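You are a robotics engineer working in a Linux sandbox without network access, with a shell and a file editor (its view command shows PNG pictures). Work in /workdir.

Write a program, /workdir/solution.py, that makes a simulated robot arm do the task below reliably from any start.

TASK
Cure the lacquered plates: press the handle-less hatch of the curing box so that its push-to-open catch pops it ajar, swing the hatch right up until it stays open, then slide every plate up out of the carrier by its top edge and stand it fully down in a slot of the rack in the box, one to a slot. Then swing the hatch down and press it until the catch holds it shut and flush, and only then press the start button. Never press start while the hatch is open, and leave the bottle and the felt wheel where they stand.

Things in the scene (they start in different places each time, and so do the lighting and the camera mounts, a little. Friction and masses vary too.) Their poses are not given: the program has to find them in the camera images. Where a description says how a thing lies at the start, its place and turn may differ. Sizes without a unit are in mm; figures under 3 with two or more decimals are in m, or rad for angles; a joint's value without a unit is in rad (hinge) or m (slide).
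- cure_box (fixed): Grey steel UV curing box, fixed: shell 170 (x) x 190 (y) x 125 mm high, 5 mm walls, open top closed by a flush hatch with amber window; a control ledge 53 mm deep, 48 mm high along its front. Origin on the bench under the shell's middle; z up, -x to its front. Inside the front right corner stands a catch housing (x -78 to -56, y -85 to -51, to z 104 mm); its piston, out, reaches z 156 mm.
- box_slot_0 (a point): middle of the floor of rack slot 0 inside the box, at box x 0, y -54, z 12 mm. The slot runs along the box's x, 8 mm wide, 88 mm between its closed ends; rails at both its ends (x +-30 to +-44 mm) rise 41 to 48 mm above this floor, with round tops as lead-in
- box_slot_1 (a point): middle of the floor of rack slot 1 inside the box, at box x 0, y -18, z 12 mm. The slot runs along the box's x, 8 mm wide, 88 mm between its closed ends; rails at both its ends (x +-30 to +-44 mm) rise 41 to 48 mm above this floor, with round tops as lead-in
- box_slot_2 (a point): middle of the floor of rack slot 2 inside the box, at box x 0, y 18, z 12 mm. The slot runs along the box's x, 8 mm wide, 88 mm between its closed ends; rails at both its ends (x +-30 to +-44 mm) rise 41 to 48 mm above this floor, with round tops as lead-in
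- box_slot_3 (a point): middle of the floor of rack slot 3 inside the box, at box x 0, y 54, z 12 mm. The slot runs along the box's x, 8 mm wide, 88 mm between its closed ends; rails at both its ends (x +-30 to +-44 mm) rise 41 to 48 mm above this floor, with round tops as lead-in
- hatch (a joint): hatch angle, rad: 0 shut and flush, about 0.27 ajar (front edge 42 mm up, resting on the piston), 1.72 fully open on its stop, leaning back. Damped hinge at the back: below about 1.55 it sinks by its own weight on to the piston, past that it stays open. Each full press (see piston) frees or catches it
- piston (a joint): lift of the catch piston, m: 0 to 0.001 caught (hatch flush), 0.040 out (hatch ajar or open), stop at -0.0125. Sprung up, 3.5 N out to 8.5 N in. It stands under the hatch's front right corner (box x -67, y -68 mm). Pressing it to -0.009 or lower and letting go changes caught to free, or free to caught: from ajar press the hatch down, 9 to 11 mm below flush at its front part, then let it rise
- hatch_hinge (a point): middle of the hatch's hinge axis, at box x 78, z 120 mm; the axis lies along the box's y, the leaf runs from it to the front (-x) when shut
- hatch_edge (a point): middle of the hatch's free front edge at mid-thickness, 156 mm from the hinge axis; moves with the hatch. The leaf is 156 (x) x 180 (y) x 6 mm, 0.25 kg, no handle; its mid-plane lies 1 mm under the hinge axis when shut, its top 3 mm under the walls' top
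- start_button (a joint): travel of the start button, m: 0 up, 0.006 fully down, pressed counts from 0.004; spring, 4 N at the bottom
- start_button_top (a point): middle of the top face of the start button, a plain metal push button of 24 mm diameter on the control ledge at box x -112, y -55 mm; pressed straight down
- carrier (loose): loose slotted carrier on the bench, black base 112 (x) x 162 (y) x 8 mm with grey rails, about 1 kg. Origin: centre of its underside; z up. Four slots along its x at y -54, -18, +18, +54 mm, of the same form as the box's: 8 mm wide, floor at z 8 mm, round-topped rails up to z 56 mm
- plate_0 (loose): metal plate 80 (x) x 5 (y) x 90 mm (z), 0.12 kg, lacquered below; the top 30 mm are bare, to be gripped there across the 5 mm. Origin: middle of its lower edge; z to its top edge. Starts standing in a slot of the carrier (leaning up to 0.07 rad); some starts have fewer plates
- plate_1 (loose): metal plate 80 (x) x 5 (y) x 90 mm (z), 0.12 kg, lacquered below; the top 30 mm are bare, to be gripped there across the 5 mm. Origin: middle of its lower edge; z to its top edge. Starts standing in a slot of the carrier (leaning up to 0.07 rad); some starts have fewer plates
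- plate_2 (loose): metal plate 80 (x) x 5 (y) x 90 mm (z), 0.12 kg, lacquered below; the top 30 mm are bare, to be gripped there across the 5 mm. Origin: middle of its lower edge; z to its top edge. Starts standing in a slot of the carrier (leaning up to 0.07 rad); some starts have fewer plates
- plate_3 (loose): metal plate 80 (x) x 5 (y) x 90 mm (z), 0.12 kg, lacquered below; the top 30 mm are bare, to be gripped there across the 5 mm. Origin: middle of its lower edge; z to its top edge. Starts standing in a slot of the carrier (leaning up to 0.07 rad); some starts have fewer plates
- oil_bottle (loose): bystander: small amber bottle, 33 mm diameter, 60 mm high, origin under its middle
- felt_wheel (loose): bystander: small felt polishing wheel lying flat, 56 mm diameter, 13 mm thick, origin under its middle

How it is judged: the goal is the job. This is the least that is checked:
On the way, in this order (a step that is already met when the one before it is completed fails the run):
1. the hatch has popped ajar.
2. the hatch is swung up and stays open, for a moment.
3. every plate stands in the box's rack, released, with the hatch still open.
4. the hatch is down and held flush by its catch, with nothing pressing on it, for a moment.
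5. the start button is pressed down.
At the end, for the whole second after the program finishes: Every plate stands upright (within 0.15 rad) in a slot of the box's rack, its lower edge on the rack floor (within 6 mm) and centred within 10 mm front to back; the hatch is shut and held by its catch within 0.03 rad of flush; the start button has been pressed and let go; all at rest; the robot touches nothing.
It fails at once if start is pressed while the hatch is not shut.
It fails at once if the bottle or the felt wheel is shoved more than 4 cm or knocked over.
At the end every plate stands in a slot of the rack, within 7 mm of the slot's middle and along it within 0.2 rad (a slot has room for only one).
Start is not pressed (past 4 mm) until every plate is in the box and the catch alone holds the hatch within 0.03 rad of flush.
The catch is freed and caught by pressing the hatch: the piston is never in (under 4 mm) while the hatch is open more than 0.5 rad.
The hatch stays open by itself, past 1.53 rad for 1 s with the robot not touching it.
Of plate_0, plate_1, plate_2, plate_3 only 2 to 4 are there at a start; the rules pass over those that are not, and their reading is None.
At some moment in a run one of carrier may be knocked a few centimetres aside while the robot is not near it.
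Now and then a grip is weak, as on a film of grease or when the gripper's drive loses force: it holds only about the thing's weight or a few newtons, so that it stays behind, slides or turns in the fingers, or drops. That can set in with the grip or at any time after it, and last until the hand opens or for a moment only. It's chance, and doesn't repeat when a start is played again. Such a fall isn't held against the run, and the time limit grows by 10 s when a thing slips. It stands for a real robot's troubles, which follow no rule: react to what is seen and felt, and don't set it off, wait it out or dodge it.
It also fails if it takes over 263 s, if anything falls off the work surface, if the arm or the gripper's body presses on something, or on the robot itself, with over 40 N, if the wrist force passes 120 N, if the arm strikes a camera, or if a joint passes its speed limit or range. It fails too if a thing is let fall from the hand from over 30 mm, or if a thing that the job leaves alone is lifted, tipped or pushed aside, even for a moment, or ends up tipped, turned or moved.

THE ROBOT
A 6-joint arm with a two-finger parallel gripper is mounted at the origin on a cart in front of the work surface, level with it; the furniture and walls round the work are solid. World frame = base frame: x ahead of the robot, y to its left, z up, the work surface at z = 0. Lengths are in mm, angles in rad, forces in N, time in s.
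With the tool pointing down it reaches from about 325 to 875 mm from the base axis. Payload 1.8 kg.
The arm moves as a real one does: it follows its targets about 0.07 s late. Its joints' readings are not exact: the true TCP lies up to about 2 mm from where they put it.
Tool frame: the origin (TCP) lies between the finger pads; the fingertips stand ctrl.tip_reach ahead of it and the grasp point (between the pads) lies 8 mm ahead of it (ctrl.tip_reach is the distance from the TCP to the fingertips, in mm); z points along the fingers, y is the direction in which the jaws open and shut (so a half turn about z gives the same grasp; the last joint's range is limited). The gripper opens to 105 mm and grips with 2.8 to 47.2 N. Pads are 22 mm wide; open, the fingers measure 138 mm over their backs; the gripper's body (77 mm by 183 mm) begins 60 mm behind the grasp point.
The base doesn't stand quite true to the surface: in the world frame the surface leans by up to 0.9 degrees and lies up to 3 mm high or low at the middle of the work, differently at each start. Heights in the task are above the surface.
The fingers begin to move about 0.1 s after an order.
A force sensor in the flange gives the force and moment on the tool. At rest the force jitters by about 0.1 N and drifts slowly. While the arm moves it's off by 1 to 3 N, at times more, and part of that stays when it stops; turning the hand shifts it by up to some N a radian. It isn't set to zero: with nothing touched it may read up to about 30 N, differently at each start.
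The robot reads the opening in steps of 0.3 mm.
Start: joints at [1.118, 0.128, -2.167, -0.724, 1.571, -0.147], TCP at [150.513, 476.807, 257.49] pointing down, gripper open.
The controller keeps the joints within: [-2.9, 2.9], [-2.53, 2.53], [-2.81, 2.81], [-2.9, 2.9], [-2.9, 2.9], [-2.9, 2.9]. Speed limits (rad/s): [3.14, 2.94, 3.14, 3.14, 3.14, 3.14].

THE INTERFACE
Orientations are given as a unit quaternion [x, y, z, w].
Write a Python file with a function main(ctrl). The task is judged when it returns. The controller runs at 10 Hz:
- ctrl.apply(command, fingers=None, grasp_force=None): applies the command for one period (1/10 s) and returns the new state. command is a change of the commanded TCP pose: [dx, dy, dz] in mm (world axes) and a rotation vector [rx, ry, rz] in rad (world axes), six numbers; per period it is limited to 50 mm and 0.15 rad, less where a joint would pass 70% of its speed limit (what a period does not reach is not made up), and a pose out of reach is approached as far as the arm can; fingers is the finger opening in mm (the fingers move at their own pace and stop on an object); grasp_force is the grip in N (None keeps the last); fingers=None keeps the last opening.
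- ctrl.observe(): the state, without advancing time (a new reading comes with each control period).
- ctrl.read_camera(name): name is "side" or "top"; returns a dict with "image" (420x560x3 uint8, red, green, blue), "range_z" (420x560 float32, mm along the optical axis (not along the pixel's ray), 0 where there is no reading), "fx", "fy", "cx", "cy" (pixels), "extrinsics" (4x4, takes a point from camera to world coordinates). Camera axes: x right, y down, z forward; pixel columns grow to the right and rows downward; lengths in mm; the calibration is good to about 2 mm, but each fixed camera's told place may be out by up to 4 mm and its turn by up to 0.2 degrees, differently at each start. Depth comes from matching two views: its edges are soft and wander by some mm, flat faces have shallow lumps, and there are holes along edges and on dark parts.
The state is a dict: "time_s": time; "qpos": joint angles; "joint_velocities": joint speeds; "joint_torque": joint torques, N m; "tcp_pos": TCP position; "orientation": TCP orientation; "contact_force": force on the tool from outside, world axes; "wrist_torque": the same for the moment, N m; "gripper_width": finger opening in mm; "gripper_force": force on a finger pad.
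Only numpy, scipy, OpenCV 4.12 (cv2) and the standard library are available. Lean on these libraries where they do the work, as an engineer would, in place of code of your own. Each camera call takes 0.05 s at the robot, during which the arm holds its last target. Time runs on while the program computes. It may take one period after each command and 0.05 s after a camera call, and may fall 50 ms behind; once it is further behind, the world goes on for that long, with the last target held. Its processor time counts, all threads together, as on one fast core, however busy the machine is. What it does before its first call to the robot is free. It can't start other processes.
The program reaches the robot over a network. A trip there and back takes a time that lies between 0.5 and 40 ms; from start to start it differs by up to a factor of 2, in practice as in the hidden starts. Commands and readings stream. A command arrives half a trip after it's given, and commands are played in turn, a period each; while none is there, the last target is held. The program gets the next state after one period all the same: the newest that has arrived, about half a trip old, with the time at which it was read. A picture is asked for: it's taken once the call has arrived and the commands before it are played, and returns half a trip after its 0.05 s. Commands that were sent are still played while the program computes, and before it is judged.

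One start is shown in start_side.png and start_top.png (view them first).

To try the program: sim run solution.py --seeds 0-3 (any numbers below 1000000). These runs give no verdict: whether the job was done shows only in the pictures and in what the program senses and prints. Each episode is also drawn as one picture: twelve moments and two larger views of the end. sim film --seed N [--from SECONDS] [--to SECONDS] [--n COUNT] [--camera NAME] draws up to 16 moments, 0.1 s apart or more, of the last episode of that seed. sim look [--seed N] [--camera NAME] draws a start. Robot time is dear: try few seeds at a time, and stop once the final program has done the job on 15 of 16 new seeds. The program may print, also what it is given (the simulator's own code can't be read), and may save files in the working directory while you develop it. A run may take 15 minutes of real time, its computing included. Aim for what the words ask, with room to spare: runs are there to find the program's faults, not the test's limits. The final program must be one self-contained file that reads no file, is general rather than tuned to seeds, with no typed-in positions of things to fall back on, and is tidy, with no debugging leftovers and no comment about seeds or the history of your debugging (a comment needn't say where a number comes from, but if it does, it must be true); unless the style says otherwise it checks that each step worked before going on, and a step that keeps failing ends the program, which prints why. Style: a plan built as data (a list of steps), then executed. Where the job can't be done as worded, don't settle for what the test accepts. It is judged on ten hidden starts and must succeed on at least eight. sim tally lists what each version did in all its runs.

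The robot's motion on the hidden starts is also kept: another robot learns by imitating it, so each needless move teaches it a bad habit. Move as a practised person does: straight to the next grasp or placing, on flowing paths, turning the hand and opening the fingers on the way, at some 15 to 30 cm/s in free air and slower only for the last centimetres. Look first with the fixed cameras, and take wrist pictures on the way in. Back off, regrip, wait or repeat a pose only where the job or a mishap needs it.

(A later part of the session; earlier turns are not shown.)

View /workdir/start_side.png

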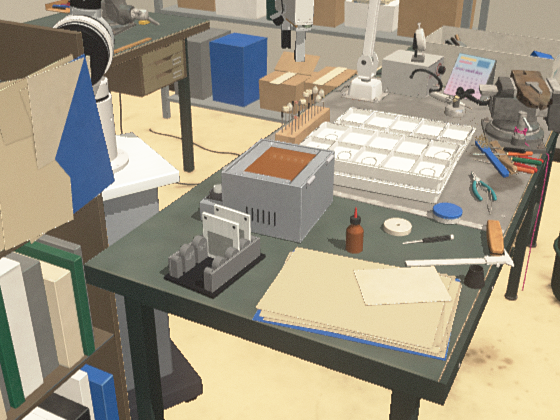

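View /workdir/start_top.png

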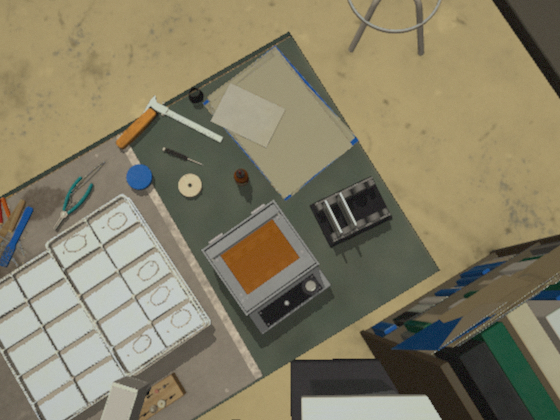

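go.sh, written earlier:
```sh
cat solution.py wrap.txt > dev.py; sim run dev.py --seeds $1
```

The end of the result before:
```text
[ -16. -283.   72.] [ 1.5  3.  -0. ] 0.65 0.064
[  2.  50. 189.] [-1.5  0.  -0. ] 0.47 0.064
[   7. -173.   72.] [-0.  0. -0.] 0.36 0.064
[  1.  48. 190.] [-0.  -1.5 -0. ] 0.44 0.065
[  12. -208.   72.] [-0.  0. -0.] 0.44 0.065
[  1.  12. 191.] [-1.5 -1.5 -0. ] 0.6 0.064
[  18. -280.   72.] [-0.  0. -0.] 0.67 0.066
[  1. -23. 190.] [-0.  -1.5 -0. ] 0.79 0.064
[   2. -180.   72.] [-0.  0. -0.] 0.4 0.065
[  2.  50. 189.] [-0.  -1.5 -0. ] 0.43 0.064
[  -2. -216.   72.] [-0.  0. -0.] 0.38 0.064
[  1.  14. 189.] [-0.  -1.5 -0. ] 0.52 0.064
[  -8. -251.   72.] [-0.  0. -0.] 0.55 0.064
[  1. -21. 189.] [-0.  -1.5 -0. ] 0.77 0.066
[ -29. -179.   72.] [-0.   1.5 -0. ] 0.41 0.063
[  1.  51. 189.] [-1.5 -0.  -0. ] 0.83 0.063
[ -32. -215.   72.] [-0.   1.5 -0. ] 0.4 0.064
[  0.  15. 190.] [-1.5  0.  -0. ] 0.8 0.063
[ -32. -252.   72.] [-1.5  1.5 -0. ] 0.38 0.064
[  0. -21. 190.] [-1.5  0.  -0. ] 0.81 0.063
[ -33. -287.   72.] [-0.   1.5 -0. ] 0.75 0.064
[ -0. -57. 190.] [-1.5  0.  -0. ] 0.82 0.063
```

```bash
cd /workdir; mkdir -p old; mv data/run_* old/; sh go.sh 2-9 | grep -v "drawn, pic"
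```

```text
seed 2: ran (30.82 s, 0.18 s of it while the program computed)
  peaks (forces smoothed over 0.04 s; joint_speed as a share of its limit): {'wrist_N': 77.52, 'joint_speed': 0.62}
  printed:
    LOG 354952
    box [469.  272.4  -1.5] 0.44 side [ 2.9 -3.  -0. ] [0, 1, 2, 3]
    dz -1.9676554679751916
    bottom [-55.15 -20.02 111.31] [-5.4  0.7 10.6]
    hand [ 2.89 -0.47  0.01] -0.0061 0.48
    pick 3 tilt -0.1 x -1.1 lean 0.7 [0. 0. 3.] 0.41
      grip 4.7 40.0 [0.1 0.1 0.1]
      held [-1.5  7.5 -0. ] 0.44 40.0
      SLID
      seat 3 False True 4.7 [-19.3  -0.9  46.3] [0.5 0.4 6.6]
    seat plate 1: the plate met something
    stock {0: (np.float64(-1.168271854519844), np.float64(-52.8414481729269)), 1: (np.float64(-1.1150129437446594), np.float64(-16.725259080529213)), 2: (np.float64(0.39038465172052383), np.float64(19.423666045069695))} {3: (np.float64(4.159784913063049), np.float64(54.555028807371855))}
    grip plate 1: STRAY
    pick 2 tilt -0.1 x 0.4 lean 1.4 [ 1.5 -0.   3. ] 0.42
      grip 4.7 40.0 [ 0.1 -0.2  0.3]
      held [-8.93  1.8  -0.04] 0.4 40.0
      SLID
    seat plate 1: the arm did not reach its target
    stock {0: (np.float64(-0.8892017900943756), np.float64(-53.268534392118454)), 1: (np.float64(-1.0804330632090569), np.float64(-17.13955318927765))} {2: (np.float64(2.7866164445877075), np.float64(27.0)), 3: (np.float64(3.6562225818634033), np.float64(61.173190623521805))}
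    grip plate 1: STRAY
    pick 1 tilt -0.1 x -1.1 lean 0.9 [ 1.5 -0.   3. ] 0.3
    grip plate 1: the arm did not reach its target
    stock {0: (np.float64(-0.7489798069000244), np.float64(-53.508263004012406)), 1: (np.float64(-1.0256558042019606), np.float64(-17.38658845424652))} {2: (np.float64(2.7733691334724426), np.float64(27.0)), 3: (np.float64(3.661743238568306), np.float64(61.18824580311775))}
    grip plate 1: STRAY
    Stopping: could not grip plate 1 in 4 tries.
seed 3: ran (41.48 s, 0.27 s of it while the program computed)
  peaks (forces smoothed over 0.04 s; joint_speed as a share of its limit): {'wrist_N': 79.2, 'joint_speed': 0.55}
  printed:
    LOG 353126
    box [489.4 271.8  -7. ] 0.55 side [1.7 5.7 0. ] [0, 1, 2]
    dz -3.6074476369256843
    bottom [-55.05 -19.62 111.27] [-5.2  0.9 10.2]
    hand [-1.52 -2.53 -0.01] -0.0026 0.13
    pick 2 tilt -0.1 x 0.2 lean 0.4 [0.  0.  1.5] 0.34
      grip 4.7 40.0 [-0.2  0.5 -0.2]
      held [-1.5  6.  -0. ] 0.67 40.0
      SLID
      seat 3 True True 4.7 [-30.4   1.1  60.3] [3.9 0.3 6.1]
    seat plate 1: the plate met something
    stock {0: (np.float64(1.3502304553985596), np.float64(-54.32228223979473)), 1: (np.float64(0.06331285834312439), np.float64(-17.759613752365112))} {3: (np.float64(4.405832760035992), np.float64(54.25329349935055))}
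    grip plate 1: STRAY
    pick 1 tilt -0.1 x 0.1 lean 0.2 [1.5 0.  1.5] 0.34
      grip 4.7 40.0 [-0.8 -0.1  0.2]
      held [-8.93  1.8  -0.04] 0.54 40.0
      SLID
      seat 3 False True 5.0 [-18.   -6.8  43.7] [ 4.1 -0.8 33.4]
    seat plate 1: the plate met something
    stock {0: (np.float64(1.4033714905381203), np.float64(-54.21471945941448))} {3: (np.float64(3.4223225712776184), np.float64(62.182477205991745))}
    grip plate 1: STRAY
    pick 0 tilt -0.1 x 1.4 lean -0.2 [0.  0.  1.5] 0.63
      grip 4.7 40.0 [ 0.3 -0.8  0.6]
      LOST at 28.1 [ -60. -285.  110.]
    carry plate 1: the plate slipped out of the fingers
    stock {0: (np.float64(1.8242973536252975), np.float64(-53.15499809384346))} {3: (np.float64(3.5139683056622744), np.float64(62.17326574027538))}
    grip plate 1: STRAY
    pick 0 tilt -0.1 x 1.8 lean 0.8 [0.  0.  1.5] 0.63
      grip 4.7 40.0 [-0.4  0.4  0.2]
      held [-15.89  21.82   0.04] 0.41 40.0
      SLID
    seat plate 1: the arm did not reach its target
    KNOCK [-41.   20.4   0. ] 0.0
    stock {} {3: (np.float64(1.3218666464090347), np.float64(62.888598412275314))}
    grip plate 1: STRAY
    Stopping: could not grip plate 1 in 4 tries.
seed 4: ran (32.42 s, 0.29 s of it while the program computed)
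  peaks (forces smoothed over 0.04 s; joint_speed as a share of its limit): {'wrist_N': 84.88, 'joint_speed': 0.58}
  printed:
    LOG 388248
    box [475.5 263.2   2.3] 0.434 side [ 1.8 -3.5 -0. ] [1, 2, 3]
    dz -0.6212012461371046
    bottom [-55.19 -19.69 111.23] [-4.9  1.1  9.5]
    hand [-3.63  2.45 -0.01] -0.0075 0.54
    pick 3 tilt -0.1 x 0.5 lean 0.6 [-1.5  0.   0. ] 0.4
      grip 4.7 40.0 [0.2 0.7 0.2]
      held [-0.   1.5 -0. ] 0.41 40.0
      seat 3 True True 4.7 [-7.2 -0.2 28.5] [2.3 0.4 3.6]
    pick 2 tilt -0.1 x 0.8 lean 0.8 [0. 0. 0.] 0.38
      grip 4.7 40.0 [0.7 0.  0.7]
      held [-0.  6. -0.] 0.53 40.0
      SLID
      seat 2 True True 4.7 [-34.4   1.1  60.7] [3.5 0.3 5.4]
    seat plate 2: the plate met something
    stock {1: (np.float64(-0.057121988385915756), np.float64(-17.178734093904495))} {3: (np.float64(3.4547405280172825), np.float64(55.004437427036464))}
    grip plate 2: STRAY
    pick 1 tilt -0.1 x -0.1 lean 0.8 [0. 0. 0.] 0.61
      grip 4.7 40.0 [ 0.6  0.8 -0.1]
      held [-7.44  1.74 -0.04] 0.51 40.0
      SLID
      seat 2 False True 5.0 [-2.  -7.9 12. ] [-0.8 -0.7 27.9]
    seat plate 2: the plate met something
    stock {} {2: (np.float64(-10.881498537957668), np.float64(24.622829779982567)), 3: (np.float64(3.4814533721655607), np.float64(55.04240160807967))}
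    grip plate 2: STRAY
    stock {} {2: (np.float64(3.921054393053055), np.float64(24.60449818521738)), 3: (np.float64(3.4570456482470036), np.float64(55.03368643671274))}
    grip plate 2: STRAY
    stock {} {2: (np.float64(4.115338250994682), np.float64(24.55125366896391)), 3: (np.float64(3.5341987311840057), np.float64(55.01741624251008))}
    grip plate 2: STRAY
    Stopping: could not grip plate 2 in 4 tries.
seed 5: ran (31.38 s, 0.18 s of it while the program computed)
  peaks (forces smoothed over 0.04 s; joint_speed as a share of its limit): {'wrist_N': 76.26, 'joint_speed': 0.55}
  printed:
    LOG 350153
    box [490.6 274.9  -3.8] 0.48 side [-9.3  3.8  0.1] [0, 1, 2, 3]
    dz -3.6826856632652323
    bottom [-55.01 -19.92 111.29] [-5.5  2.5  9.7]
    hand [-0.66  0.39 -0.  ] -0.0061 0.16
    pick 3 tilt -0.1 x 0.3 lean 0.1 [-1.5  0.   0. ] 0.4
      grip 4.7 40.0 [ 0.2 -0.5 -0.6]
      held [-0.  6. -0.] 0.48 39.9
      SLID
      seat 3 True True 4.7 [-6.7  0.5 35.4] [3.7 0.3 5.3]
    seat plate 1: the plate met something
    stock {0: (np.float64(-1.1296855211257935), np.float64(-53.22493886947632)), 1: (np.float64(-0.3426583707332611), np.float64(-17.235013887286186)), 2: (np.float64(-0.1093493327498436), np.float64(18.312255069613457))} {3: (np.float64(3.586677312850952), np.float64(53.95662699267268))}
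    grip plate 1: STRAY
    pick 2 tilt -0.1 x -0.1 lean 0.3 [-3.  0.  0.] 0.42
      grip 4.7 40.0 [ 0.6 -0.7 -0.3]
      held [-8.93  1.8  -0.04] 0.45 40.0
      SLID
    seat plate 1: the arm did not reach its target
    KNOCK [ 29.1 -25.5   0. ] -0.03
    stock {0: (np.float64(-3.5369563065469265), np.float64(-58.19512194395065)), 1: (np.float64(-2.842401906847954), np.float64(-21.847824707627296))} {3: (np.float64(3.1068664267659187), np.float64(52.83513817191124))}
    grip plate 1: STRAY
    pick 1 tilt -0.1 x -2.8 lean -3.8 [21.  0. 30.] 0.24
    grip plate 1: the arm did not reach its target
    stock {0: (np.float64(-3.4990966062177904), np.float64(-58.16529293358326)), 1: (np.float64(-2.880697801709175), np.float64(-21.801949575543404))} {3: (np.float64(3.0768573209643364), np.float64(52.86854429543018))}
    grip plate 1: STRAY
    Stopping: could not grip plate 1 in 4 tries.
seed 6: ran (43.71 s, 0.25 s of it while the program computed)
  peaks (forces smoothed over 0.04 s; joint_speed as a share of its limit): {'wrist_N': 77.85, 'joint_speed': 0.52}
  printed:
    LOG 373638
    box [514.1 247.9   4.4] 0.501 side [10.8  1.2 -0.1] [0, 2, 3]
    dz 2.1645514211402457
    bottom [-55.14 -19.54 111.3 ] [-5.5  2.1  9.9]
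    hand [-0.72 -1.48 -0.  ] -0.0031 0.27
    pick 3 tilt -0.1 x 1.4 lean -0.6 [  4.5   0.  -10.5] 0.53
    grip plate 1: the plate is not where it was
    KNOCK [10.6 17.   0. ] -0.0
    stock {0: (np.float64(1.3326186537742615), np.float64(-53.723493188619614)), 2: (np.float64(1.5690807029604912), np.float64(15.524336028844118)), 3: (np.float64(1.4292266517877579), np.float64(59.330594927072525))} {}
    pick 3 tilt -0.1 x 1.4 lean 5.3 [1.5 0.  4.5] 0.4
      grip 4.7 40.0 [ 0.4  0.  -0.2]
      LOST at 15.0833 [ -31. -154.  111.]
    carry plate 1: the plate slipped out of the fingers
    stock {0: (np.float64(1.4446941055357456), np.float64(-55.31727585196495)), 2: (np.float64(0.9985744344303384), np.float64(16.490284866653383)), 3: (np.float64(1.0623953230679035), np.float64(54.37198004126549))} {}
    pick 3 tilt -0.1 x 1.1 lean 0.4 [0. 0. 3.] 0.39
      grip 4.7 40.0 [-0.5 -0.5  0.1]
      held [-1.5  4.5 -0. ] 0.62 40.0
      SLID
      seat 3 True True 4.7 [-8.  -0.2 33.9] [3.5 0.1 5.1]
    seat plate 1: the plate met something
    stock {0: (np.float64(1.46806900203228), np.float64(-54.111653819680214)), 2: (np.float64(1.1647094041109085), np.float64(18.103041730821133))} {3: (np.float64(3.6750799268484116), np.float64(52.70255792140961))}
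    grip plate 1: STRAY
    pick 2 tilt -0.1 x 1.2 lean 0.1 [-1.5  0.   1.5] 0.52
      grip 4.7 40.0 [-0.4 -0.1  1. ]
      held [-3.   4.5 -0. ] 0.55 40.0
      SLID
      seat 3 False True 4.7 [-21.5  -0.3  47.8] [ 4.7 -1.1 41.9]
    seat plate 1: the plate met something
    stock {0: (np.float64(1.8389408141374588), np.float64(-54.41376628726721))} {3: (np.float64(12.0), np.float64(48.53999100252986))}
    grip plate 1: STRAY
    pick 0 tilt -0.1 x 1.8 lean -0.4 [-1.5 -0.   1.5] 0.76
      grip 4.7 40.0 [-0.   0.2  0.1]
      held [-18.92  14.24  -0.16] 0.44 40.0
      SLID
    seat plate 1: the arm did not reach its target
    stock {} {3: (np.float64(0.0615106038749218), np.float64(59.85932230949402))}
    grip plate 1: STRAY
    Stopping: could not grip plate 1 in 4 tries.
seed 7: ran (39.28 s, 0.25 s of it while the program computed)
  peaks (forces smoothed over 0.04 s; joint_speed as a share of its limit): {'wrist_N': 65.76, 'joint_speed': 0.53}
  printed:
    LOG 366228
    box [5.117e+02 2.803e+02 3.000e-01] 0.47 side [-4.4  0.7 -0. ] [0, 1, 2]
    dz -1.9912409999784728
    bottom [-55.15 -19.68 111.36] [-5.5  1.9 11.5]
    hand [0.35 0.02 0.  ] -0.0019 0.12
    pick 2 tilt -0.1 x 1.2 lean 0.2 [0. 0. 0.] 0.37
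      grip 4.7 40.0 [-0.3  0.2  0.2]
      held [-1.5  6.  -0. ] 0.54 40.0
      SLID
      seat 3 False True 4.7 [-15.9  -0.8  40.7] [0.4 0.3 6.5]
    seat plate 1: the plate met something
    KNOCK [-25.2  23.7   0. ] 0.01
    stock {0: (np.float64(2.3852126449346542), np.float64(-53.052919074893)), 1: (np.float64(0.8624244034290314), np.float64(-17.49235901935026))} {3: (np.float64(3.9519634507596493), np.float64(54.440918296575546))}
    grip plate 1: STRAY
    pick 1 tilt -0.1 x 0.9 lean 0.5 [0. 0. 0.] 0.38
      grip 4.7 40.0 [0.5 0.  0.6]
      held [-1.5  6.  -0. ] 0.5 40.0
      SLID
      seat 3 False True 4.7 [-4.9 -3.6 15.9] [ 1.3 -0.7 45.2]
    seat plate 1: the plate met something
    stock {0: (np.float64(1.450882963836193), np.float64(-55.143852919340134))} {3: (np.float64(8.821379482746124), np.float64(62.41541025787592))}
    grip plate 1: STRAY
    pick 0 tilt -0.1 x 1.5 lean -1.1 [0. 0. 0.] 0.75
      grip 4.7 40.0 [-0.   0.4  0.4]
      LOST at 26.8833 [ -52. -254.  111.]
    carry plate 1: the plate slipped out of the fingers
    stock {0: (np.float64(2.872601628303528), np.float64(-54.037300888448954))} {3: (np.float64(8.98684623464942), np.float64(62.49307793751359))}
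    grip plate 1: STRAY
    pick 0 tilt -0.1 x 2.9 lean -0.0 [0. 0. 0.] 0.74
      grip 4.7 40.0 [ 0.3 -1.1  1.1]
      held [-3.  6. -0.] 0.47 40.0
      SLID
    seat plate 1: the arm did not reach its target
    stock {} {}
    grip plate 1: STRAY
    Stopping: could not grip plate 1 in 4 tries.
seed 8: ran (30.97 s, 0.17 s of it while the program computed)
  peaks (forces smoothed over 0.04 s; joint_speed as a share of its limit): {'wrist_N': 82.84, 'joint_speed': 0.62}
  printed:
    LOG 356041
    box [461.1 256.8  -2.3] 0.536 side [-1.8  0.5  0. ] [0, 2, 3]
    dz -2.152045222333413
    bottom [-55.16 -19.85 111.2 ] [-4.9  1.6 10.1]
    hand [-1.49 -0.6  -0.01] -0.0063 0.17
    pick 3 tilt -0.1 x 0.3 lean 0.3 [-1.5 -0.   1.5] 0.39
      grip 4.7 40.0 [-0.3  0.5 -0.3]
      held [-1.5  7.5 -0. ] 0.53 40.0
      SLID
      seat 3 True True 4.7 [1.4 0.5 7.5] [0.3 0.3 6.9]
    seat plate 1: the plate met something
    stock {0: (np.float64(-0.2414265125989914), np.float64(-53.32618133723736)), 2: (np.float64(0.7156188637018204), np.float64(18.4159297645092))} {3: (np.float64(3.953179493546486), np.float64(54.66991452872753))}
    grip plate 1: STRAY
    pick 2 tilt -0.1 x 0.7 lean 0.4 [0.  0.  1.5] 0.5
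      grip 4.7 40.0 [ 0.2 -0.7 -0.1]
      held [-8.93  1.8  -0.04] 0.48 40.0
      SLID
    seat plate 1: the arm did not reach its target
    stock {0: (np.float64(0.2159092128276825), np.float64(-53.2249558866024))} {3: (np.float64(3.5630596354603767), np.float64(60.956392373889685))}
    grip plate 1: STRAY
    pick 0 tilt -0.1 x 0.2 lean 0.8 [0.  0.  1.5] 0.69
    grip plate 1: the arm did not reach its target
    KNOCK [30.7 16.3  0. ] -0.01
    stock {0: (np.float64(-2.0648534521460533), np.float64(-53.95600042492151))} {3: (np.float64(3.677520751953125), np.float64(60.91183976829052))}
    grip plate 1: STRAY
    Stopping: could not grip plate 1 in 4 tries.
seed 9: ran (33.07 s, 0.25 s of it while the program computed)
  peaks (forces smoothed over 0.04 s; joint_speed as a share of its limit): {'wrist_N': 67.73, 'joint_speed': 0.58}
  printed:
    LOG 360392
    box [475.1 283.5  -1.7] 0.47 side [-9.7 -1.5  0.1] [1, 2, 3]
    dz -0.7565692457007032
    bottom [-55.17 -19.51 111.27] [-6.2  0.4 10.9]
    hand [ 5.   -0.58  0.02] -0.0058 0.14
    pick 3 tilt -0.1 x -0.8 lean -0.4 [0. 0. 0.] 0.43
      grip 4.7 40.0 [ 0.1  0.5 -0.3]
      held [-0.  6. -0.] 0.49 40.0
      SLID
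      seat 3 True True 4.7 [-31.6  -1.   58.9] [3.7 0.5 5.8]
    seat plate 1: the plate met something
    stock {1: (np.float64(-0.06990136206150055), np.float64(-17.800808548927307)), 2: (np.float64(0.0674954205751419), np.float64(18.2886673361063))} {3: (np.float64(4.079584620893002), np.float64(53.46834643930197))}
    grip plate 1: STRAY
    pick 2 tilt -0.1 x 0.1 lean 0.3 [0. 0. 0.] 0.43
      grip 4.7 40.0 [ 0.1 -0.2 -0.3]
      held [-1.5  6.  -0. ] 0.46 40.0
      SLID
      seat 3 False True 4.7 [-24.5  -4.6  52.3] [ 4.9 -0.3 42.5]
    seat plate 1: the plate met something
    stock {1: (np.float64(-0.2216123640537262), np.float64(-17.693441823124886))} {3: (np.float64(3.73856121301651), np.float64(62.35356883704662))}
    grip plate 1: STRAY
    pick 1 tilt -0.1 x -0.2 lean 0.3 [0. 0. 0.] 0.66
      grip 4.7 40.0 [-0.3  0.1  0.2]
      held [-1.5  6.  -0. ] 0.48 40.1
      SLID
    seat plate 1: the arm did not reach its target
    stock {} {3: (np.float64(4.258127808570862), np.float64(63.0))}
    grip plate 1: STRAY
    stock {} {3: (np.float64(4.219518795609474), np.float64(63.0))}
    grip plate 1: STRAY
    Stopping: could not grip plate 1 in 4 tries.
8 run
```

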